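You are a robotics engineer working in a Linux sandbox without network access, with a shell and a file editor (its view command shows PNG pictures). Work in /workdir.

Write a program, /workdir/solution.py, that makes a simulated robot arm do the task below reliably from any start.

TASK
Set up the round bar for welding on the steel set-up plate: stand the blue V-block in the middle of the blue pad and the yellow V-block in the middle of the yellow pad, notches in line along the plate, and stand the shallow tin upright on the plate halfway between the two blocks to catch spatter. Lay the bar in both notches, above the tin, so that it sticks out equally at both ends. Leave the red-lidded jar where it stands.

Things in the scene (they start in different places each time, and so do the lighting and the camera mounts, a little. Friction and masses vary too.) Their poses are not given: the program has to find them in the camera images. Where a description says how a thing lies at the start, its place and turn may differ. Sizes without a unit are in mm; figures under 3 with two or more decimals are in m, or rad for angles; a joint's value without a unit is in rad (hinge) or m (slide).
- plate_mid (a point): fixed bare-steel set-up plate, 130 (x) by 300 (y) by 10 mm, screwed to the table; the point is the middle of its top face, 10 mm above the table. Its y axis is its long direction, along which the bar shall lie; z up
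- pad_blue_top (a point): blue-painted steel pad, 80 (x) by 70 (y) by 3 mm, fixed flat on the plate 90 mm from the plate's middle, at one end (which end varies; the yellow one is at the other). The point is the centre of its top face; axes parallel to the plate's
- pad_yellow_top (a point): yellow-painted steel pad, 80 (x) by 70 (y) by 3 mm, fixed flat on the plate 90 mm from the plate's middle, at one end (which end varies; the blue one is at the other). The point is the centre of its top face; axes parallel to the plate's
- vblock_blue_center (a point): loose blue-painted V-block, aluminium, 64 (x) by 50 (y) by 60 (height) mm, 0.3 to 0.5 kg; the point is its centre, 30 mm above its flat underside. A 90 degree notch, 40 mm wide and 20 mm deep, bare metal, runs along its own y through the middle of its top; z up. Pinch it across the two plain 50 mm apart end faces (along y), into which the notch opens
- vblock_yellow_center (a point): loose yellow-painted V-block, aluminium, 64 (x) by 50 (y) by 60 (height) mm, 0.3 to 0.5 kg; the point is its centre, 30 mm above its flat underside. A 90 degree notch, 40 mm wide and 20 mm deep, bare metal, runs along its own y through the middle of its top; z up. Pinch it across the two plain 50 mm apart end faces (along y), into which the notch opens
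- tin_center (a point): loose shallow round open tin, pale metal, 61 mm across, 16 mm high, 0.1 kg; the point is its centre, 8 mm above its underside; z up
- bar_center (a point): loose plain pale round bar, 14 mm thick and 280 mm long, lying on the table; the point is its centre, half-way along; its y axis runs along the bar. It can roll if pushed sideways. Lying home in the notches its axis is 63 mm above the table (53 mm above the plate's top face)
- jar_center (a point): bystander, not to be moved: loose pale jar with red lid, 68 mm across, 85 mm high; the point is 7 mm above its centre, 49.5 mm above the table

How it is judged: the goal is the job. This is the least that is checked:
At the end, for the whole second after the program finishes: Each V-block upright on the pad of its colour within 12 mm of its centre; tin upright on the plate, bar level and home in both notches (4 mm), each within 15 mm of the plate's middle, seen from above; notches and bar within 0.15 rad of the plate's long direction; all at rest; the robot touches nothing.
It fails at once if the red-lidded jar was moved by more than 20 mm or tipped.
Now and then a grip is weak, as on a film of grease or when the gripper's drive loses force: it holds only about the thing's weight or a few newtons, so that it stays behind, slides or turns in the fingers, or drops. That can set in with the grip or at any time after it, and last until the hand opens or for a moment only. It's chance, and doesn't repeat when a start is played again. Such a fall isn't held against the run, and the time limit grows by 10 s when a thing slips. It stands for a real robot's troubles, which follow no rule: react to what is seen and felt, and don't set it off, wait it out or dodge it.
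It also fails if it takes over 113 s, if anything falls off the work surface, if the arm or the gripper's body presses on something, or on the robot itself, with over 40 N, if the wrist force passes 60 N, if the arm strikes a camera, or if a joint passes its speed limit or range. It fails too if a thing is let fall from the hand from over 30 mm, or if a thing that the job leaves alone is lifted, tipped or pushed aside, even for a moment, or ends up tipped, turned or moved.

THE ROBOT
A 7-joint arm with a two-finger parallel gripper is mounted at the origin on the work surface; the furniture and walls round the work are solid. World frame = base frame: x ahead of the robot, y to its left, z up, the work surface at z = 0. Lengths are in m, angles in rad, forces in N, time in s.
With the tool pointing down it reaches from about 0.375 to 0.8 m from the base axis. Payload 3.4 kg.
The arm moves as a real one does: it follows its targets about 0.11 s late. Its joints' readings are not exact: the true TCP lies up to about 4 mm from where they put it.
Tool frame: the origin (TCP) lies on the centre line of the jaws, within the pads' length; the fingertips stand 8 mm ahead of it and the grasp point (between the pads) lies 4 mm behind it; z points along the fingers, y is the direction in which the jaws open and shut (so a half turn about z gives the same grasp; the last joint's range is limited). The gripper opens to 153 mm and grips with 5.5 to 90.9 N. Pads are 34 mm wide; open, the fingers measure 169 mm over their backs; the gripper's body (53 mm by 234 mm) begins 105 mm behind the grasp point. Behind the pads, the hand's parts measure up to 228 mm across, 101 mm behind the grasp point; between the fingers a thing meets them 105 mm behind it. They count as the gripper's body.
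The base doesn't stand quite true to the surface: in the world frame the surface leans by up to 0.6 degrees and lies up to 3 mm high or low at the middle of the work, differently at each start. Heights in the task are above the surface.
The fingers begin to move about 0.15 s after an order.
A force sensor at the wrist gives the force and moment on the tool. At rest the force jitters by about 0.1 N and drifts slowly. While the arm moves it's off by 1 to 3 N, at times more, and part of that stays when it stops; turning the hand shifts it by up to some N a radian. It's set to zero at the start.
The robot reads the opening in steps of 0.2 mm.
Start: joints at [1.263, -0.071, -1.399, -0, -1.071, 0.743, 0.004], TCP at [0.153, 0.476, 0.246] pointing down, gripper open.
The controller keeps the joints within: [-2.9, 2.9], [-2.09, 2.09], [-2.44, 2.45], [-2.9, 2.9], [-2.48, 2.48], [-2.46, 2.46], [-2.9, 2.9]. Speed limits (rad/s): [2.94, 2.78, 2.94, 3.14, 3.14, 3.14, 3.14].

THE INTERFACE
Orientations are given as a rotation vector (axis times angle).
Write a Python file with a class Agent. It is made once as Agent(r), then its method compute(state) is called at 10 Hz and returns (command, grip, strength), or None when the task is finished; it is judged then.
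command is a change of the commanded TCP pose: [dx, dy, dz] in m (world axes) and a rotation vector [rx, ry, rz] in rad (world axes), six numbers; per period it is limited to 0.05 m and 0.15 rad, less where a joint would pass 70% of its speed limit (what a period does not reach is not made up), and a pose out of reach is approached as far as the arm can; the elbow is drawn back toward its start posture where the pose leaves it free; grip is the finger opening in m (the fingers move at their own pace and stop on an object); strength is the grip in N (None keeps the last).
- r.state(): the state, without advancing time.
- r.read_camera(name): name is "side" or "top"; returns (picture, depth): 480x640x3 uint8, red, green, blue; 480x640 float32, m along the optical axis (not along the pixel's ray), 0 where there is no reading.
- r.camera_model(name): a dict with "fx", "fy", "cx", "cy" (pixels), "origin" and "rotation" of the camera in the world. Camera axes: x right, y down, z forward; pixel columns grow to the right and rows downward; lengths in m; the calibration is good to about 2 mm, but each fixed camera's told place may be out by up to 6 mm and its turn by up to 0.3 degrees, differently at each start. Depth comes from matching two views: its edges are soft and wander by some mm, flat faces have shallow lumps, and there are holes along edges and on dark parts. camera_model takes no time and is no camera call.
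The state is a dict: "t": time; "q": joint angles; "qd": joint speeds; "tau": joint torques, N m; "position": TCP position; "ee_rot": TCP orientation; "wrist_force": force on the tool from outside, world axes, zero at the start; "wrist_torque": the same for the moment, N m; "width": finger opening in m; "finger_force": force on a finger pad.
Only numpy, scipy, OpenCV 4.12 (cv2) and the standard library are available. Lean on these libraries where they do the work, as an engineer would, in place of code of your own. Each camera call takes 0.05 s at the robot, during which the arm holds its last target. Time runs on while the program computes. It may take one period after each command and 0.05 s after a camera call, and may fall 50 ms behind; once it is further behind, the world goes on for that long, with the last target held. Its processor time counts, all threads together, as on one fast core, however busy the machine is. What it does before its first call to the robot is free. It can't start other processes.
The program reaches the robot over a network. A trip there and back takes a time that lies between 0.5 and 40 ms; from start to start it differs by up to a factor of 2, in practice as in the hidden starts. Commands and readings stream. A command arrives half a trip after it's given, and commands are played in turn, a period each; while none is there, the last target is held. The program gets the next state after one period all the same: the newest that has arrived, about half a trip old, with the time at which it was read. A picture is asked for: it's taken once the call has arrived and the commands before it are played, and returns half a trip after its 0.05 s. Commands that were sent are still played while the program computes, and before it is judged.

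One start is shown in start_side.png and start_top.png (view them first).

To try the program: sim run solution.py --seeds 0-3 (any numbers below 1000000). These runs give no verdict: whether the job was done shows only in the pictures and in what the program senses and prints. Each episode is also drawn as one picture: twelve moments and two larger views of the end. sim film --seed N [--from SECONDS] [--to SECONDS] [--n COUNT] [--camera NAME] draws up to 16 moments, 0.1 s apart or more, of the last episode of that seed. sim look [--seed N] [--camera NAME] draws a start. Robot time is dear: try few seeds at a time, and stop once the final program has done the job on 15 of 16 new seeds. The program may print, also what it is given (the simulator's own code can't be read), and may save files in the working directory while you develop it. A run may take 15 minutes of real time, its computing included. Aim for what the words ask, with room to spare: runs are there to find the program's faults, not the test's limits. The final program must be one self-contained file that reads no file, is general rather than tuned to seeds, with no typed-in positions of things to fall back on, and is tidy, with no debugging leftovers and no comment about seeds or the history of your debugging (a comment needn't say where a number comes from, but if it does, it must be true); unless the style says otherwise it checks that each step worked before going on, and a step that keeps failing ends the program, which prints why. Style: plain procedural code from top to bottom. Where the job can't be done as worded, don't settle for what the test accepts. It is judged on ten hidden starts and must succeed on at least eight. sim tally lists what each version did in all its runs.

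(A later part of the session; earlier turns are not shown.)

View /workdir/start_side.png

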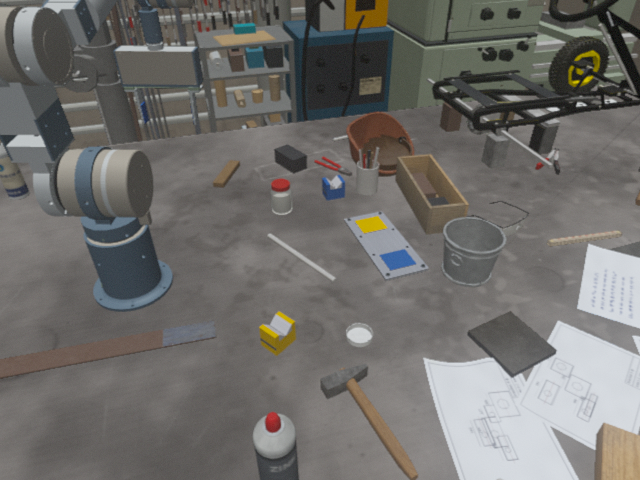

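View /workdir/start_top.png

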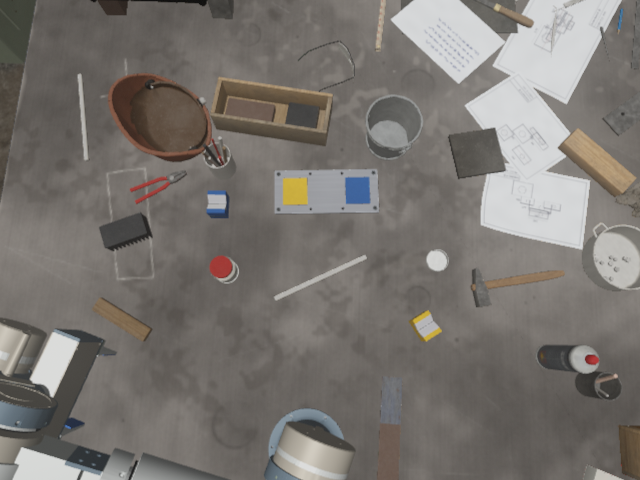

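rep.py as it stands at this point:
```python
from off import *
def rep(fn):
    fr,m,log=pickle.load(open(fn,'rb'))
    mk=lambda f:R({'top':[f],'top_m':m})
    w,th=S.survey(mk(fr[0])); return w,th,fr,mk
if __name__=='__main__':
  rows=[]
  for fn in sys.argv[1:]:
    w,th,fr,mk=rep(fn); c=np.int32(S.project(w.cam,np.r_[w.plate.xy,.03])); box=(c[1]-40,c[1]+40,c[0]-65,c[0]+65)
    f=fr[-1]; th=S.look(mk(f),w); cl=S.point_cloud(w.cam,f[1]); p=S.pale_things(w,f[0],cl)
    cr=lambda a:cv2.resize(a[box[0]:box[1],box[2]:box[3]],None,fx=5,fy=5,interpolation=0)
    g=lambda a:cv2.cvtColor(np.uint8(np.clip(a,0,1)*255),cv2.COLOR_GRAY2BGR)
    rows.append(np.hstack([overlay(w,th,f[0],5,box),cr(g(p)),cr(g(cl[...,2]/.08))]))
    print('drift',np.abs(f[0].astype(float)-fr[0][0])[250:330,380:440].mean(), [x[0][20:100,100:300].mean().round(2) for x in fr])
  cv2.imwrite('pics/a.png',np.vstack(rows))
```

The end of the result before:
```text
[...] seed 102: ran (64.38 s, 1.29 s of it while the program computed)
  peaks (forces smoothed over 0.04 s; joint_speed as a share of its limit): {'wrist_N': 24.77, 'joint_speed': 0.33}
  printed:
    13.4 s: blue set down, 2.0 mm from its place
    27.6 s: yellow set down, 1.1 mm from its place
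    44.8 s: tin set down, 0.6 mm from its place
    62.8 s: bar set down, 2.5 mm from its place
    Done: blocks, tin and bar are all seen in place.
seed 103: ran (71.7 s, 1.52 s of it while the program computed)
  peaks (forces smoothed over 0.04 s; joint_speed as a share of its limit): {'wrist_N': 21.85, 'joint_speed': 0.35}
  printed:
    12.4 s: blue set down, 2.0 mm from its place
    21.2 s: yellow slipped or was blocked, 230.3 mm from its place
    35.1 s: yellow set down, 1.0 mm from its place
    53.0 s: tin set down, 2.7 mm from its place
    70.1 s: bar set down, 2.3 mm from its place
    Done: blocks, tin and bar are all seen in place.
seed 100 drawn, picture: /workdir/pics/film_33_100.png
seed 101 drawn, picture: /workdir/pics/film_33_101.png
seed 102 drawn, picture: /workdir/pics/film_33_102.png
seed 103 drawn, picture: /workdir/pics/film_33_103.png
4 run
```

```bash
cd /workdir; sim run solution.py --seeds 104-107; cat > ends.py <<'E'
import cv2,glob,sys,os,numpy as np
ims=[]
for s in sys.argv[1:]:
    im=cv2.imread(max(glob.glob(f'pics/film_*_{s}.png'),key=os.path.getmtime))
    a=np.hstack([im[790:940,140:430],im[815:965,830:1020]]); a=cv2.resize(a,None,fx=2,fy=2,interpolation=cv2.INTER_CUBIC); cv2.putText(a,s,(5,20),0,.7,(0,255,255),2); ims.append(a)
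cv2.imwrite('pics/a.png',np.vstack([np.hstack(ims[i:i+2]) for i in range(0,len(ims),2)]))
E
python3 ends.py 100 101 102 103 104 105 106 107
```

View /workdir/pics/a.png

```text
seed 104: ran (61.17 s, 1.25 s of it while the program computed)
  peaks (forces smoothed over 0.04 s; joint_speed as a share of its limit): {'wrist_N': 18.29, 'joint_speed': 0.41}
  printed:
    14.3 s: blue set down, 1.8 mm from its place
    28.3 s: yellow set down, 2.0 mm from its place
    43.7 s: tin set down, 0.6 mm from its place
    59.6 s: bar set down, 0.7 mm from its place
    Done: blocks, tin and bar are all seen in place.
seed 105: ran (61.33 s, 1.3 s of it while the program computed)
  peaks (forces smoothed over 0.04 s; joint_speed as a share of its limit): {'wrist_N': 20.2, 'joint_speed': 0.4}
  printed:
    14.6 s: blue set down, 5.1 mm from its place
    29.8 s: yellow set down, 3.1 mm from its place
    44.4 s: tin set down, 2.4 mm from its place
    59.8 s: bar set down, 3.3 mm from its place
    Done: blocks, tin and bar are all seen in place.
seed 106: ran (77.51 s, 1.58 s of it while the program computed)
  peaks (forces smoothed over 0.04 s; joint_speed as a share of its limit): {'wrist_N': 21.39, 'joint_speed': 0.36}
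  printed:
    14.5 s: blue set down, 6.0 mm from its place
    29.4 s: yellow set down, 2.2 mm from its place
    41.3 s: blue set down, 0.8 mm from its place
    58.4 s: tin set down, 2.0 mm from its place
    75.9 s: bar set down, 2.2 mm from its place
    Done: blocks, tin and bar are all seen in place.
seed 107: ran (62.97 s, 1.26 s of it while the program computed)
  peaks (forces smoothed over 0.04 s; joint_speed as a share of its limit): {'wrist_N': 18.86, 'joint_speed': 0.49}
  printed:
    14.2 s: blue set down, 3.6 mm from its place
    28.3 s: yellow set down, 1.1 mm from its place
    44.0 s: tin set down, 1.1 mm from its place
    61.4 s: bar set down, 1.6 mm from its place
    Done: blocks, tin and bar are all seen in place.
seed 104 drawn, picture: /workdir/pics/film_37_104.png
seed 105 drawn, picture: /workdir/pics/film_37_105.png
seed 106 drawn, picture: /workdir/pics/film_37_106.png
seed 107 drawn, picture: /workdir/pics/film_37_107.png
4 run
```

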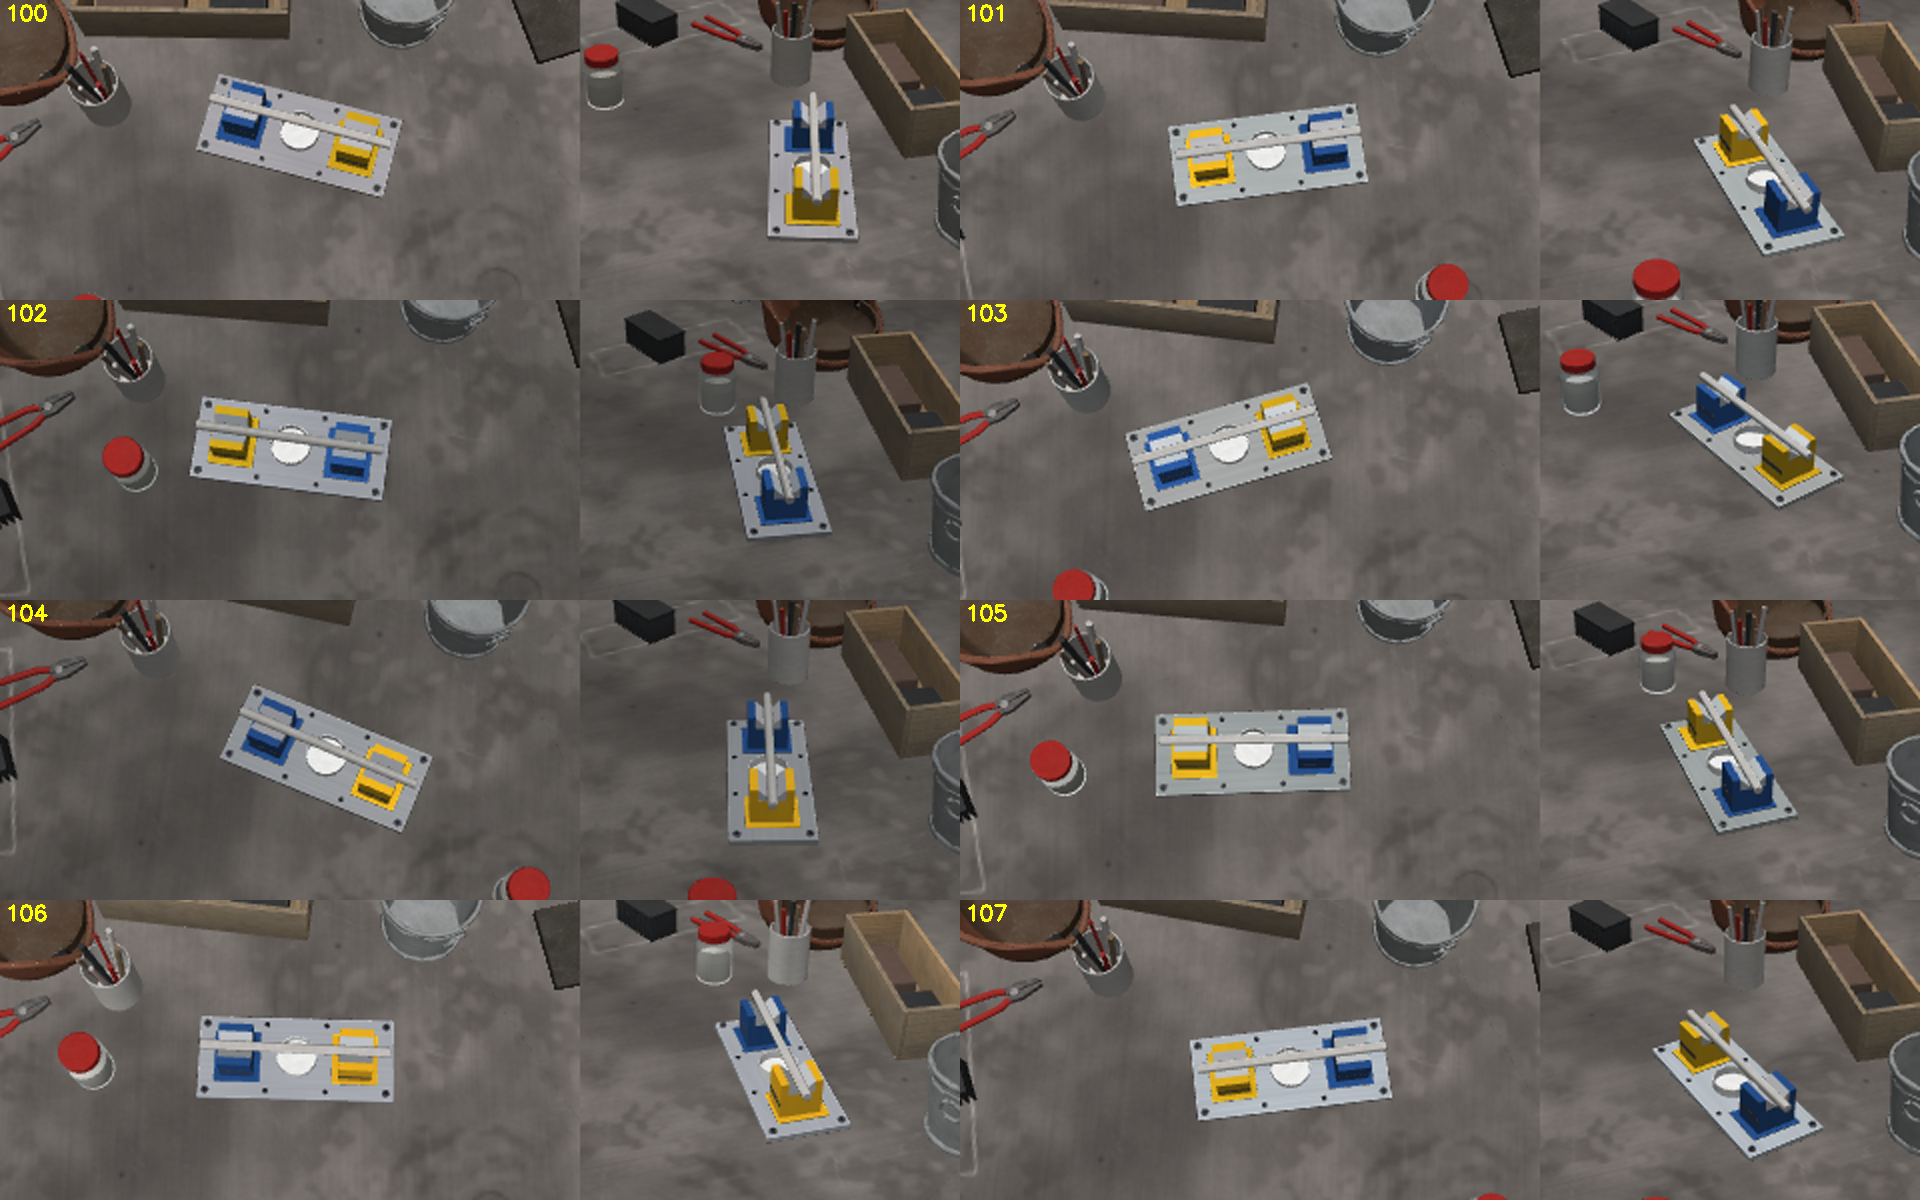

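```bash
cd /workdir; sed -n '1,60p;225,420p' solution.py
```

```bash
cd /workdir; sed -n '420,800p' solution.py
```

```text
"""Set up a round bar for welding: two V-blocks on their pads, a tin between them, the bar on top.

The job is one loop: park the arm, look, move one thing that is not yet in its place.  A thing
that slipped or landed badly is simply found out of place at the next look and moved again.

Everything is planned in the table frame, whose z = 0 is the work surface.  A hand pose is
(x, y, z, yaw, tilt): yaw is the heading of the jaws' axis, tilt a lean about that axis.
Functions that move the robot are generators that yield one command per control period.
"""
from types import SimpleNamespace as Record

import cv2
import numpy as np
from scipy import ndimage, optimize
from scipy.spatial.transform import Rotation

cv2.setNumThreads(1)

# The things (m).
COLOURS = ("blue", "yellow")
PLATE_HALF, PLATE_TOP = (0.065, 0.150), 0.010
PAD_HALF, PAD_TOP, PAD_SPACING = (0.040, 0.035), 0.013, 0.180
BLOCK_HALF, BLOCK_HEIGHT, NOTCH_DEPTH = (0.032, 0.025), 0.060, 0.020
TIN_RADIUS, TIN_HEIGHT = 0.0305, 0.016
BAR_RADIUS, BAR_HALF, BAR_HOME_UNDERSIDE = 0.007, 0.140, 0.056
JAR_RADIUS, JAR_HEIGHT = 0.034, 0.092
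HALF_SIZE = {"blue": BLOCK_HALF, "yellow": BLOCK_HALF, "tin": (TIN_RADIUS, TIN_RADIUS),
             "bar": (BAR_HALF, BAR_RADIUS)}          # across and along the jaws' axis
GRIP_FORCE = {"blue": 35.0, "yellow": 35.0, "tin": 9.0, "bar": 35.0}
# How far below its planned height a thing could hang and still be in the fingers.
SAG = {"blue": 0.036, "yellow": 0.036, "tin": 0.015, "bar": 0.015}

# The robot (m, s, N).
PERIOD = 0.1
REACH = (0.375, 0.800)
FINGERTIP, FINGER_HALF_WIDTH, FINGER_THICKNESS = 0.008, 0.017, 0.010
BODY_START, BODY_HALF = 0.105, (0.0265, 0.117)
TRAVEL_HEIGHT, CARRY_MARGIN, RELEASE_PLAY = 0.200, 0.005, 0.010
TRAVEL_SPEED, VERTICAL_SPEED, CARRY_SPEED, TOUCH_SPEED = 0.48, 0.25, 0.20, 0.010
TOUCH_FORCE, FLANK_FORCE, BUMP_FORCE = 5.0, 0.8, 18.0

# What counts as in place (m, rad), and how long to keep trying.
POSITION_TOLERANCE = {"blue": 0.006, "yellow": 0.006, "tin": 0.007, "bar": 0.006}
TURN_TOLERANCE = 0.06
MAX_TRIES = 5
LATE = 68.0     # s; from here on there is time only for corrections that matter

PAINT_HSV = {"blue": ((100, 110, 50), (120, 255, 255)),
             "yellow": ((20, 130, 70), (34, 255, 255)),
             "red": ((0, 130, 80), (5, 255, 255))}
PIXELS = np.stack(np.meshgrid(np.arange(640.0), np.arange(480.0)), -1)


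class Failure(Exception):
    """The job cannot go on; the message says why."""


# ---------------------------------------------------------------- plane geometry

def heading(angle):


def find_jar(cam, rgb, cloud):
    red = paint_mask(rgb, "red") & in_reach(cloud) & (abs(cloud[..., 2] - JAR_HEIGHT) < 0.03)
    lid = largest_blob(red, 100, "jar's red lid")
    return at_height(cam, PIXELS[lid], JAR_HEIGHT - 0.005).mean(axis=0)


def block_faces():
    """A V-block's faces as (corners, outward normal, shade), in drawing order; shade 0 is bare."""
    (x, y), top, n = BLOCK_HALF, BLOCK_HEIGHT, NOTCH_DEPTH
    outline = [(-x, 0), (x, 0), (x, top), (n, top), (0, top - n), (-n, top), (-x, top)]
    faces = []
    for edge, shade in ((3, 0), (4, 0), (1, 1), (6, 1), (2, 2), (5, 2)):
        (ax, az), (bx, bz) = outline[edge], outline[(edge + 1) % len(outline)]
        faces.append(([(ax, -y, az), (ax, y, az), (bx, y, bz), (bx, -y, bz)], (bz - az, 0, ax - bx), shade))
    faces += [([(px, side * y, pz) for px, pz in outline], (0, side, 0), 3) for side in (-1, 1)]
    return [(np.array(corners), np.array(normal), shade) for corners, normal, shade in faces]


def find_block(cam, plate, rgb, cloud, colour):
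    """Fit a drawing of the upright block (and of its pad behind it) to the picture's paint."""
    raised = paint_mask(rgb, colour) & in_reach(cloud) & (abs(cloud[..., 2] - 0.065) < 0.03)
    joined = cv2.dilate(np.uint8(raised), np.ones((21, 21), np.uint8)) > 0
    rough = cloud[largest_blob(joined, 900, f"{colour} block") & raised][:, :2]
    rough = np.percentile(rough, [5, 95], axis=0).mean(axis=0)
    z = float(ground(plate, rough))

    size, fine = 48, 4
    corner = np.int32(project(cam, np.append(rough, z + BLOCK_HEIGHT / 2))) - size // 2
    seen = paint_strength(rgb[corner[1]:corner[1] + size, corner[0]:corner[0] + size], colour).ravel()
    faces, layers = block_faces(), np.vstack([np.zeros(4), 255 * np.eye(4)])

    def draw(canvas, corners, shade):
        pixels = (project(cam, corners) - corner + 0.5) * fine - 0.5
        cv2.fillPoly(canvas, [np.int32(pixels * 16)], layers[shade].tolist(), cv2.LINE_8, 4)

    backdrop = np.zeros((size * fine, size * fine, 4), np.uint8)
    pad_corners = patch(plate.pads[colour], plate.yaw, PAD_HALF, step=1)[[0, 1, 3, 2]]
    draw(backdrop, with_height(pad_corners, PAD_TOP), 4)

    def misfit(pose):
        canvas, axes = backdrop.copy(), np.eye(3)
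        axes[:2, :2] = frame(pose[2])
        for corners, normal, shade in faces:
            corners = corners @ axes + [pose[0], pose[1], z]
            if normal @ axes @ (cam.origin - corners[0]) > 0:
                draw(canvas, corners, shade)
        cover = cv2.resize(canvas, (size, size), interpolation=cv2.INTER_AREA).astype(np.float32)
        terms = with_height(cv2.GaussianBlur(cover, (3, 3), 0.6).reshape(-1, 4) / 255, 1.0)
        return terms @ np.linalg.lstsq(terms, seen, rcond=None)[0] - seen

    def slopes(pose):
        return np.column_stack([(misfit(pose + step) - misfit(pose - step)) / (2 * step.sum())
                                for step in np.diag([0.001, 0.001, 0.04])])

    starts = sorted((np.append(rough, yaw) for yaw in np.arange(12) * np.pi / 12),
                    key=lambda pose: np.sum(misfit(pose) ** 2))
    best = min((optimize.least_squares(misfit, pose, slopes, x_scale=[0.001, 0.001, 0.04], max_nfev=8)
                for pose in starts[:2]), key=lambda fit: fit.cost)
    without_block = misfit(best.x + [1, 0, 0])
    if np.sum(best.fun ** 2) > 0.45 * np.sum(without_block ** 2):
        raise Failure(f"the {colour} block is not standing upright")
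    return Record(xy=best.x[:2], z=z, yaw=best.x[2], tilt=0.0)


def pale_things(world, rgb, cloud):
    """From 0 to 1 per pixel: how clearly something unpainted lies on the table or the plate."""
    grey = rgb.mean(axis=2, dtype=np.float32)
    grey[world.plate_mask] = np.median(grey[world.reach_mask])
    table = cv2.blur(cv2.morphologyEx(grey, cv2.MORPH_OPEN, np.ones((27, 27), np.uint8)), (5, 5))
    change = cv2.absdiff(rgb, world.first_rgb).max(axis=2).astype(np.float32)
    pale = np.clip(np.where(world.plate_mask, (change - 3) / 10, (grey - table) / 70), 0, 1)
    painted = ndimage.binary_dilation(paint_mask(rgb, "blue") | paint_mask(rgb, "yellow"))
    pale[painted | world.jar_mask | (cloud[..., 2] > 0.11) | (world.scenery_mask & (change < 8))] = 0
    return pale


def find_tin(world, rgb, pale):
    """The tin's floor is the brightest disc of its size."""
    cam = world.cam
    offsets = np.hypot(*np.mgrid[-17:18, -17:18]) * cam.origin[2] / cam.focal[0]
    core, ring = offsets < TIN_RADIUS - 0.006, abs(offsets - TIN_RADIUS - 0.009) < 0.004
    bright = pale * rgb.min(axis=2)
    score = cv2.filter2D(bright, -1, core / core.sum() - ring / ring.sum())
    _, best, _, peak = cv2.minMaxLoc(score, np.uint8(world.reach_mask))
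    if best < 80:
        raise Failure("cannot see the tin")
    xy = at_height(cam, np.array(peak), TIN_HEIGHT / 2)
    z = float(ground(world.plate, xy))
    # Against the plate the tin's whole outline shows; against the table only its floor stands out.
    outline = pale if z > 0 else bright ** 2
    for _ in range(2):
        xy, _ = fit_circle(cam, outline, xy, z + TIN_HEIGHT / 2, np.arange(0, 360, 6),
                           np.arange(0.018, 0.042, 0.0005))
    return Record(xy=xy, z=z, yaw=0.0, tilt=0.0)


def bar_rest(plate, things, xy):
    """Heights of the bar's axis at evenly spaced points along it, when it rests on what is there."""
    least = ground(plate, xy) + BAR_RADIUS
    over_tin = np.linalg.norm(xy - things["tin"].xy, axis=1) < TIN_RADIUS
    least[over_tin] = things["tin"].z + TIN_HEIGHT + BAR_RADIUS
    for block in (things[colour] for colour in COLOURS):
        in_notch = abs(line_angle(bearing(xy[-1] - xy[0]) - block.yaw)) < 0.3
        sunk = NOTCH_DEPTH - BAR_RADIUS * (np.sqrt(2) - 1) if in_notch else 0.0
        least[inside(xy, block.xy, block.yaw, BLOCK_HALF)] = block.z + BLOCK_HEIGHT + BAR_RADIUS - sunk
    along = np.linspace(-1, 1, len(xy))
    rises = np.linspace(-0.08, 0.08, 81)[:, None]
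    middles = (least - rises * along).max(axis=1)
    best = np.argmin(middles + 1e-3 * abs(rises[:, 0]))
    return middles[best] + rises[best] * along


def find_bar(world, pale, things):
    """The bar is the best narrow pale ridge of its length."""
    cam, cell, plane_z = world.cam, 0.003, 0.02
    middle = np.array([np.mean(REACH), 0.0])
    grid = np.stack(np.meshgrid(*[np.arange(-0.6, 0.6, cell)] * 2, indexing="ij"), -1)
    plan = sample(cam, pale, middle + grid, plane_z)
    allowed = np.uint8(in_reach(middle + grid, 0.06))
    centre, best = len(grid) / 2, 0.0
    for degrees in range(0, 180, 3):
        turn = cv2.getRotationMatrix2D((centre, centre), degrees, 1)
        turned = cv2.warpAffine(plan, turn, plan.shape)
        ridge = turned - np.maximum(np.roll(turned, 5, 0), np.roll(turned, -5, 0))
        score = cv2.blur(np.maximum(ridge, 0), (int(2 * BAR_HALF / cell), 3))
        _, value, _, peak = cv2.minMaxLoc(score, cv2.warpAffine(allowed, turn, plan.shape))
        if value > best:
            column, row = cv2.invertAffineTransform(turn) @ [*peak, 1]
            best, xy, yaw = value, middle + grid[0, 0] + [row * cell, column * cell], -np.radians(degrees)
    if best < 0.15:
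        raise Failure("cannot see the bar")

    # Centre the line on the ridge, slide it until both ends agree with the picture, and allow for
    # the parallax of the heights at which it must then be resting.
    along, across, span = np.arange(-180, 181) * 0.001, np.arange(-16, 17) * 0.001, round(2000 * BAR_HALF)
    strip = np.stack(np.meshgrid(along, across, indexing="ij"), -1)
    heights = np.full(2, plane_z)
    for _ in range(3):
        z = np.polyval(np.polyfit([-BAR_HALF, BAR_HALF], heights, 1), strip[..., 0])
        value = sample(cam, pale, xy + strip @ frame(yaw), z)
        ridge = np.maximum(value - value[:, [0, -1]].max(axis=1, keepdims=True), 0) ** 2
        mass = ridge.sum(axis=1)
        present = np.minimum(mass / 8, 1)
        skew, aside = np.polyfit(along, ridge @ across / (mass + 1e-6), 1, w=present ** 2 * (abs(along) < BAR_HALF))
        steps = ndimage.gaussian_filter1d(present, 4, order=1)
        shift = along[np.argmax(steps[:-span] - steps[span:])] + BAR_HALF
        xy, yaw = xy + [shift, aside] @ frame(yaw), yaw + skew
        line = xy + np.linspace(-BAR_HALF, BAR_HALF, 57)[:, None] * frame(yaw)[0]
        pixels = project(cam, with_height(line[[0, -1]], heights))
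        heights = bar_rest(world.plate, things, line)[[0, -1]]
        tips = at_height(cam, pixels, heights)
        xy, yaw = tips.mean(axis=0), bearing(tips[1] - tips[0]) + np.pi / 2
    return Record(xy=xy, z=heights.mean() - BAR_RADIUS, yaw=yaw,
                  tilt=np.arcsin((heights[0] - heights[1]) / (2 * BAR_HALF)))


def find_things(world, rgb, cloud):
    things = {colour: find_block(world.cam, world.plate, rgb, cloud, colour) for colour in COLOURS}
    pale = pale_things(world, rgb, cloud)
    things["tin"] = find_tin(world, rgb, pale)
    things["bar"] = find_bar(world, pale, things)
    return things


def survey(robot):
    """The first look: what stays put (camera, table, plate, jar, clutter) and the loose things."""
    rgb, depth = robot.read_camera("top")
    cam, plane = calibrate(robot.camera_model("top"), rgb, depth)
    cloud = point_cloud(cam, depth)
    plate = find_plate(cam, rgb, cloud)
    plate_top = with_height(patch(plate.xy, plate.yaw, PLATE_HALF), PLATE_TOP)
    jar_top = with_height(disc(find_jar(cam, rgb, cloud), JAR_RADIUS + 0.003), JAR_HEIGHT)
    world = Record(cam=cam, plane=plane, plate=plate, first_rgb=rgb,
                   plate_mask=silhouette(cam, plate_top, 2), jar_mask=silhouette(cam, jar_top, 1),
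                   reach_mask=in_reach(at_height(cam, PIXELS, 0.0), 0.0), scenery_mask=False)
    things = find_things(world, rgb, cloud)

    arm = cv2.dilate(np.uint8(cloud[..., 2] > TRAVEL_HEIGHT), np.ones((21, 21), np.uint8)) > 0
    world.scenery_mask = ~np.any([silhouette(cam, top_points(*item), 4) for item in things.items()], axis=0)
    other = world.scenery_mask & ~(arm | silhouette(cam, plate_top, 4) | silhouette(cam, jar_top, 4))
    other &= (cloud[..., 2] > 0.015) & in_reach(cloud, 0.15)
    clutter = cloud[::2, ::2][other[::2, ::2]]
    # Thin things that stick out of tall clutter, such as pens, do not show in the depth.
    clutter[clutter[:, 2] > 0.075, 2] += 0.07
    plate_top[:, 2] = ground(plate, plate_top[:, :2])
    world.fixed = np.concatenate([clutter, jar_top, plate_top])
    return world, things


def look(robot, world):
    rgb, depth = robot.read_camera("top")
    return find_things(world, rgb, point_cloud(world.cam, depth))
```

```text

# ---------------------------------------------------------------- planning

def goal_of(name, plate, things):
    if name in COLOURS:
        return Record(xy=plate.pads[name], z=PAD_TOP, yaw=plate.yaw)
    blue, yellow = (things[colour].xy for colour in COLOURS)
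    if name == "bar":
        return Record(xy=(blue + yellow) / 2, z=BAR_HOME_UNDERSIDE, yaw=bearing(yellow - blue) + np.pi / 2)
    return Record(xy=plate.xy, z=PLATE_TOP, yaw=plate.yaw + np.pi / 2)


def in_place(name, plate, things, slack=1.0):
    thing, goal = things[name], goal_of(name, plate, things)
    turn = 0.0 if name == "tin" else line_angle(thing.yaw - goal.yaw)
    return (np.linalg.norm(thing.xy - goal.xy) < slack * POSITION_TOLERANCE[name]
            and abs(turn) < slack * TURN_TOLERANCE and abs(thing.z - goal.z) < 0.004)


def obstacles(world, things, name):
    return np.concatenate([world.fixed] + [top_points(*item) for item in things.items() if item[0] != name])


def hand_boxes(opening, tilt):
    """The hand as upright boxes: rows of centre x, y, half size x, y, and underside, from the TCP."""
    finger_y = (opening + FINGER_THICKNESS) / 2
    parts = [(low, high, side * finger_y, FINGER_HALF_WIDTH, FINGER_THICKNESS / 2)
             for low, high in ((-FINGERTIP, 0.04), (0.04, BODY_START)) for side in (-1, 1)]
    parts += [(low, high, 0.0, *BODY_HALF) for low, high in ((BODY_START, 0.16), (0.16, 0.30))]
    sin, cos = np.sin(tilt), np.cos(tilt)
    return np.array([(sin * (low + high) / 2, y, cos * half_x + abs(sin) * (high - low) / 2, half_y,
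                      cos * low - abs(sin) * half_x) for low, high, y, half_x, half_y in parts])


def gaps(pose, boxes, points):
    """Sideways and vertical gap from every box to every point near the pose."""
    points = points[np.hypot(*(points[:, :2] - pose[:2]).T) < 0.2]
    x, y = frame(pose[3]) @ (points[:, :2] - pose[:2]).T
    cx, cy, half_x, half_y, underside = boxes.T[..., None]
    sideways = np.hypot(np.maximum(abs(x - cx) - half_x, 0), np.maximum(abs(y - cy) - half_y, 0))
    return sideways, pose[2] + underside - points[:, 2]


def clearance(pose, opening, points, above):
    """The hand's distance from whatever rises above the given height; 16 mm counts as ample."""
    boxes = hand_boxes(opening, pose[4])
    return np.maximum(*gaps(pose, boxes, points[points[:, 2] > above + 0.005])).min(initial=0.016)


def landing_height(pose, boxes, points, margin):
    """The TCP height at which the boxes, widened by the margin, come down on a point or the table."""
    sideways, vertical = gaps(pose, boxes, points)
    return np.max(pose[2] - vertical[sideways < margin], initial=-boxes[:, 4].min())


def plain_yaw(xy):
    """The yaw at which the arm's last joint is in the middle of its range."""
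    return bearing(xy) + np.pi / 2


def feasible(pose):
    wrist = pose[:2] + 0.3 * np.sin(pose[4]) * frame(pose[3])[0]
    return abs(pose[3] - plain_yaw(pose)) < 2.4 and (pose[4] == 0 or in_reach(wrist, -0.02))


def grasp_options(name, thing, goal):
    """Rows of shift across the jaws, TCP height over the underside, yaw, tilt, and a penalty."""
    if name in COLOURS:
        return [(0.0, 0.033 + extra, thing.yaw, tilt, 0.3 * extra + 0.01 * abs(tilt))
                for extra in (0, 0.010) for tilt in (0, -0.25, 0.25, -0.5, 0.5)]
    if name == "tin":
        return [(0.0, FINGERTIP, goal.yaw + turn, 0.0, 0.0) for turn in np.arange(12) * np.pi / 12]
    return [(shift, FINGERTIP, thing.yaw, thing.tilt, 0.2 * abs(shift))
            for shift in (0, -0.02, 0.02, -0.035, 0.035, -0.045, 0.045)]


def plan_move(name, world, things, goal):
    """The pick and place poses that keep the hand clearest of everything else, plain ones preferred."""
    thing, points, width = things[name], obstacles(world, things, name), 2 * HALF_SIZE[name][1]
    moves = []
    for shift, rise, yaw, tilt, penalty in grasp_options(name, thing, goal):
        short_turn = line_angle(goal.yaw - yaw)
        for turn in (short_turn, short_turn - np.copysign(np.pi, short_turn)):
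            # Of the two ways round that the hand can take the same grasp, use the less twisted.
            flips = round((yaw + turn / 2 - (plain_yaw(thing.xy) + plain_yaw(goal.xy)) / 2) / np.pi)
            hand_yaw, sign = yaw - flips * np.pi, (-1) ** (flips % 2)
            pick = np.array([*(thing.xy + shift * frame(yaw)[0]), thing.z + rise - shift * np.tan(thing.tilt),
                             hand_yaw, sign * tilt])
            place = np.array([*(goal.xy + shift * frame(yaw + turn)[0]), goal.z + rise,
                              hand_yaw + turn, sign * (tilt - thing.tilt)])
            if not (feasible(pick) and feasible(place)):
                continue
            place_room = clearance(place, width + 2 * RELEASE_PLAY, points, goal.z)
            for play in (0.014, 0.010, 0.007):
                pick_room = clearance(pick, width + 2 * play, points, thing.z)
                room = min(pick_room, place_room)
                merit = (5 * min(room, 0.004) + min(pick_room, play + 0.002) + place_room
                         + 0.2 * (pick_room + play) - penalty - 0.0005 * abs(turn))
                moves.append(Record(name=name, goal=goal, pick=pick, place=place, shift=sign * shift,
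                                    opening=width + 2 * play, room=room, merit=merit))
    if not moves:
        raise Failure(f"{name}: no grasp within the arm's reach")
    return max(moves, key=lambda move: move.merit)


def plan_carry(start, end, boxes, points, lowest):
    """A low path from above start to above end, bent round tall things where that pays."""
    share = np.linspace(0, 1, 25)[:, None]
    aside = frame(bearing(end[:2] - start[:2]))[0]
    bend = min(np.linalg.norm(end[:2] - start[:2]), 0.3)
    best_cost, best_path = np.inf, None
    for bulge in (0, -0.15, 0.15, -0.3, 0.3, -0.5, 0.5):
        path = start + share * (end - start)
        path[:, :2] += bulge * bend * 4 * share * (1 - share) * aside
        if bulge and not in_reach(path[1:-1], -0.01).all():
            continue
        needed = np.array([max(landing_height(pose, boxes, points, 0.02) + CARRY_MARGIN, lowest) for pose in path])
        run = np.r_[0, np.cumsum(np.linalg.norm(np.diff(path[:, :2], axis=0), axis=1))]
        path[:, 2] = (needed - 0.7 * np.maximum(abs(run - run[:, None]) - run[1], 0)).max(axis=1)
        cost = path[:, 2].max() + path[:, 2].mean() + 0.15 * run[-1]
        if cost < best_cost:
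            best_cost, best_path = cost, path
    return best_path


# ---------------------------------------------------------------- moving the arm

def orientation(pose):
    return Rotation.from_euler("ZY", [pose[3] - np.pi / 2, np.pi + pose[4]])


def base_position(arm, pose):
    """A table-frame pose's position in the robot's base frame."""
    return pose[:3] + arm.offset + [0, 0, arm.plane @ [pose[0], pose[1], 1]]


def reached_height(arm):
    return arm.pose[2] + arm.state["position"][2] - base_position(arm, arm.pose)[2]


def command(arm, pose):
    position, rotation = base_position(arm, pose), orientation(pose)
    change = np.r_[position - arm.position, (rotation * arm.rotation.inv()).as_rotvec()]
    arm.pose, arm.position, arm.rotation = np.array(pose), position, rotation
    return change, arm.grip, arm.strength


def wait(arm, seconds):
    for _ in range(round(seconds / PERIOD)):
        yield command(arm, arm.pose)


def at_level(pose, z):
    return np.r_[pose[:2], z, pose[3:]]


def follow(arm, waypoints, speed, stop=None):
    """Run through the waypoints, easing in and out.  False if `stop` cut the move short."""
    path = np.vstack([arm.pose, waypoints])
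    legs = np.diff(path, axis=0)
    times = np.max([np.linalg.norm(legs[:, :3], axis=1) / speed, abs(legs[:, 2]) / VERTICAL_SPEED,
                    abs(legs[:, 3]) / 1.25, abs(legs[:, 4]) / 0.6], axis=0)
    clock = np.r_[0, np.cumsum(times + 1e-9)]
    pace = np.convolve(np.ones(int(clock[-1] / PERIOD) + 1), [1, 2, 2, 2, 1])
    for moment in np.cumsum(pace) / pace.sum() * clock[-1]:
        yield command(arm, [np.interp(moment, clock, column) for column in path.T])
        if stop and stop():
            return False
    return True


def settle(arm):
    """Wait for the arm to arrive; make up for any part of the commands that it did not play."""
    for _ in range(3):
        for _ in range(12):
            yield from wait(arm, PERIOD)
            position, rotation = np.array(arm.state["position"]), Rotation.from_rotvec(arm.state["ee_rot"])
            if (abs(arm.state["qd"]).max() < 0.04 and np.linalg.norm(position - arm.position) < 0.003
                    and (rotation * arm.rotation.inv()).magnitude() < 0.015):
                return
        arm.position, arm.rotation = position, rotation
        yield from wait(arm, 0.3)
    raise Failure("the arm does not reach the pose it is sent to")


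def travel(arm, pose):
    """With an empty hand: up, round the base above everything, and to a halt above the pose."""
    start, end = at_level(arm.pose, max(arm.pose[2], TRAVEL_HEIGHT)), at_level(pose, max(pose[2], TRAVEL_HEIGHT))
    share = np.linspace(0, 1, 20)
    path = start + share[:, None] * (end - start)
    radius = np.interp(share, [0, 1], [np.hypot(*start[:2]), np.hypot(*end[:2])])
    path[:, :2] = (radius * heading(np.interp(share, [0, 1], [bearing(start), bearing(end)]))).T
    yield from follow(arm, path, TRAVEL_SPEED)
    yield from settle(arm)


def touch_down(arm, lowest, speed=TOUCH_SPEED, give_way=False):
    """Creep down until something pushes back.  The height of contact, or None at `lowest`.

    With `give_way` the hand yields to pushes along the jaws' axis, as from a notch's flank.
    """
    readings = [arm.state["wrist_force"]]
    jaws = np.append(heading(arm.pose[3]), 0)
    while arm.pose[2] > lowest and not hand_empty(arm):
        yield command(arm, at_level(arm.pose, arm.pose[2] - speed * PERIOD))
        push = arm.state["wrist_force"] - np.median(readings, axis=0)
        if push[2] > TOUCH_FORCE:
            return reached_height(arm)
        if len(readings) < 5:
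            readings.append(arm.state["wrist_force"])
        elif give_way and abs(push @ jaws) > FLANK_FORCE:
            arm.offset += 1.3 * speed * PERIOD * np.sign(push @ jaws) * jaws
    return None


def set_fingers(arm, opening):
    """Move the fingers and wait until they stand still."""
    arm.grip = opening
    yield from wait(arm, 0.3)
    for _ in range(15):
        before = arm.state["width"]
        yield from wait(arm, PERIOD)
        if abs(arm.state["width"] - before) < 0.0005:
            return


def holding(arm, name):
    return abs(arm.state["width"] - 2 * HALF_SIZE[name][1]) < 0.005


def hand_empty(arm):
    return arm.state["width"] < 0.003


def rake_off_plate(arm, plate, opening):
    """With one fingertip on the plate, draw the bar lying against its edge out into the open."""
    jaws = heading(arm.pose[3])
    away = 0.03 * np.sign((arm.pose[:2] - plate.xy) @ jaws) * jaws
    yield from set_fingers(arm, 2 * BAR_RADIUS + 0.003)
    yield from follow(arm, [arm.pose + [*away, 0, 0, 0]], 0.04)
    yield from settle(arm)
    yield from set_fingers(arm, opening)


def pick_up(arm, world, things, move):
    """Close the hand round a thing; True if it is held.  Close to anything solid, go by touch."""
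    name, pose = move.name, move.pick
    points = np.concatenate([obstacles(world, things, name), top_points(name, things[name])])
    landing = landing_height(pose, hand_boxes(move.opening, pose[4]), points, 0.008)
    creep_from = max(landing + 0.010, pose[2] if name in COLOURS else pose[2] + TIN_HEIGHT + 0.005)
    arm.grip, arm.strength = move.opening, GRIP_FORCE[name]
    yield from travel(arm, pose)
    yield from follow(arm, [at_level(pose, creep_from)], VERTICAL_SPEED)
    if creep_from > pose[2]:
        yield from settle(arm)
        lowest = pose[2] if name in COLOURS else pose[2] - 0.010
        contact = yield from touch_down(arm, lowest)
        if contact is not None and name == "bar" and 0.006 < contact - pose[2] < 0.014:
            yield command(arm, at_level(pose, contact + 0.001))
            yield from rake_off_plate(arm, world.plate, move.opening)
            contact = yield from touch_down(arm, lowest)
        if contact is not None:
            if contact > pose[2] + 0.014:
                yield command(arm, at_level(arm.pose, contact + 0.002))
                return False
            if abs(landing - pose[2]) < 0.001:
                # The fingertips are on the bare ground, which tells its true height.
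                arm.offset[2] += contact - landing
                contact = landing
            yield command(arm, at_level(arm.pose, contact + 0.002))
    yield from set_fingers(arm, 0.0)
    return holding(arm, name)


def set_down(arm, name, z, boxes, points):
    """Lower the held thing, expected to land with the hand at height z, until it is felt to rest."""
    free_down_to = max(landing_height(arm.pose, boxes, points, 0.004), z + SAG[name]) + CARRY_MARGIN
    yield from follow(arm, [at_level(arm.pose, min(arm.pose[2], free_down_to))], 0.1)
    yield from settle(arm)
    speed = 1.5 * TOUCH_SPEED if name in COLOURS else TOUCH_SPEED
    contact = yield from touch_down(arm, z - 0.008, speed, give_way=name == "bar")
    if contact is not None:
        yield command(arm, at_level(arm.pose, contact))


def carry(arm, world, things, move):
    """Take the held thing to its place and lower it.  False if it was lost or blocked on the way."""
    name, start, free = move.name, arm.pose, np.array(arm.state["wrist_force"])
    end = at_level(move.place, move.place[2] + start[2] - move.pick[2])
    load = [-move.shift, 0, *HALF_SIZE[name], move.goal.z - end[2] - SAG[name]]
    boxes = np.vstack([hand_boxes(arm.state["width"], start[4]) - [0, 0, 0, 0, 0.012], load])
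    points = obstacles(world, things, name)
    path = plan_carry(start, end, boxes, points, start[2] + SAG[name] + CARRY_MARGIN)

    def trouble():
        return not holding(arm, name) or np.linalg.norm(arm.state["wrist_force"] - free) > BUMP_FORCE

    if (yield from follow(arm, path[:1], 0.1, trouble)) and (yield from follow(arm, path, CARRY_SPEED, trouble)):
        yield from set_down(arm, name, end[2], boxes, points)
        return holding(arm, name)

    # Whatever is still in the fingers goes back to where it came from.
    reached = np.linalg.norm(path[:, :2] - arm.pose[:2], axis=1).argmin()
    yield from wait(arm, 0.2)
    if not hand_empty(arm):
        yield from follow(arm, path[max(reached - 1, 0)::-1], CARRY_SPEED / 2, lambda: hand_empty(arm))
    if not hand_empty(arm):
        yield from set_down(arm, name, start[2], boxes, points)
    return False


# ---------------------------------------------------------------- the job

def next_move(world, things, bar_start, late):
    """The move to make next, or None when the job is done."""
    plate = world.plate
    bar_laid = things["bar"].z > BLOCK_HEIGHT / 3
    slack = 1.6 if bar_laid or late else 1.0
    names = [name for name in (*COLOURS, "tin") if not in_place(name, plate, things, slack)]
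    if names and bar_laid:
        if late:
            raise Failure(f"{names[0]}: out of place under the bar, with no time left to take the bar off")
        return plan_move("bar", world, things, bar_start)
    if not names and in_place("bar", plate, things, 1.3 if late else 1.0):
        return None

    def priority(move):
        """First what lies in the way on the plate, then what is easiest to get at."""
        on_plate = inside(things[move.name].xy, plate.xy, plate.yaw, PLATE_HALF, 0.04)
        return on_plate, round(move.room, 3), move.name != "tin"

    return max((plan_move(name, world, things, goal_of(name, plate, things)) for name in names or ["bar"]),
               key=priority)


def do_job(robot, arm):
    world, things = survey(robot)
    arm.plane, arm.offset = world.plane, np.zeros(3)
    arm.position, arm.rotation = np.array(arm.state["position"]), Rotation.from_rotvec(arm.state["ee_rot"])
    arm.pose = parked = np.r_[arm.position, plain_yaw(arm.position), 0.0]
    bar_start, tries = things["bar"], dict.fromkeys(things, 0)

    while move := next_move(world, things, bar_start, arm.state["t"] > LATE):
        name = move.name
        tries[name] += 1
        if tries[name] > MAX_TRIES:
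            raise Failure(f"{name}: still not in place after {MAX_TRIES} tries")
        held = yield from pick_up(arm, world, things, move)
        arrived = held and (yield from carry(arm, world, things, move))
        yield from set_fingers(arm, min(move.opening, arm.state["width"] + 2 * RELEASE_PLAY))
        yield from travel(arm, parked)
        things = look(robot, world)

        miss = things[name].xy - move.goal.xy
        outcome = "set down" if arrived else "slipped or was blocked" if held else "not gripped"
        print(f"{arm.state['t']:.1f} s: {name} {outcome}, {1000 * np.linalg.norm(miss):.1f} mm from its place")
        # The jaws centre what they hold, so a small miss along them is an error of the calibration.
        if arrived and name != "bar" and np.linalg.norm(miss) < 0.015:
            jaws = heading(move.place[3])
            arm.offset[:2] -= 0.8 * (miss @ jaws) * jaws
    print("Done: blocks, tin and bar are all seen in place.")


class Agent:
    def __init__(self, r):
        self.arm = Record(state=None, grip=None, strength=None)
        self.job = do_job(r, self.arm)

    def compute(self, state):
        self.arm.state = state
        try:
            return next(self.job, None)
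        except Failure as failure:
            print(f"Stopped: {failure}.")
            return None
```

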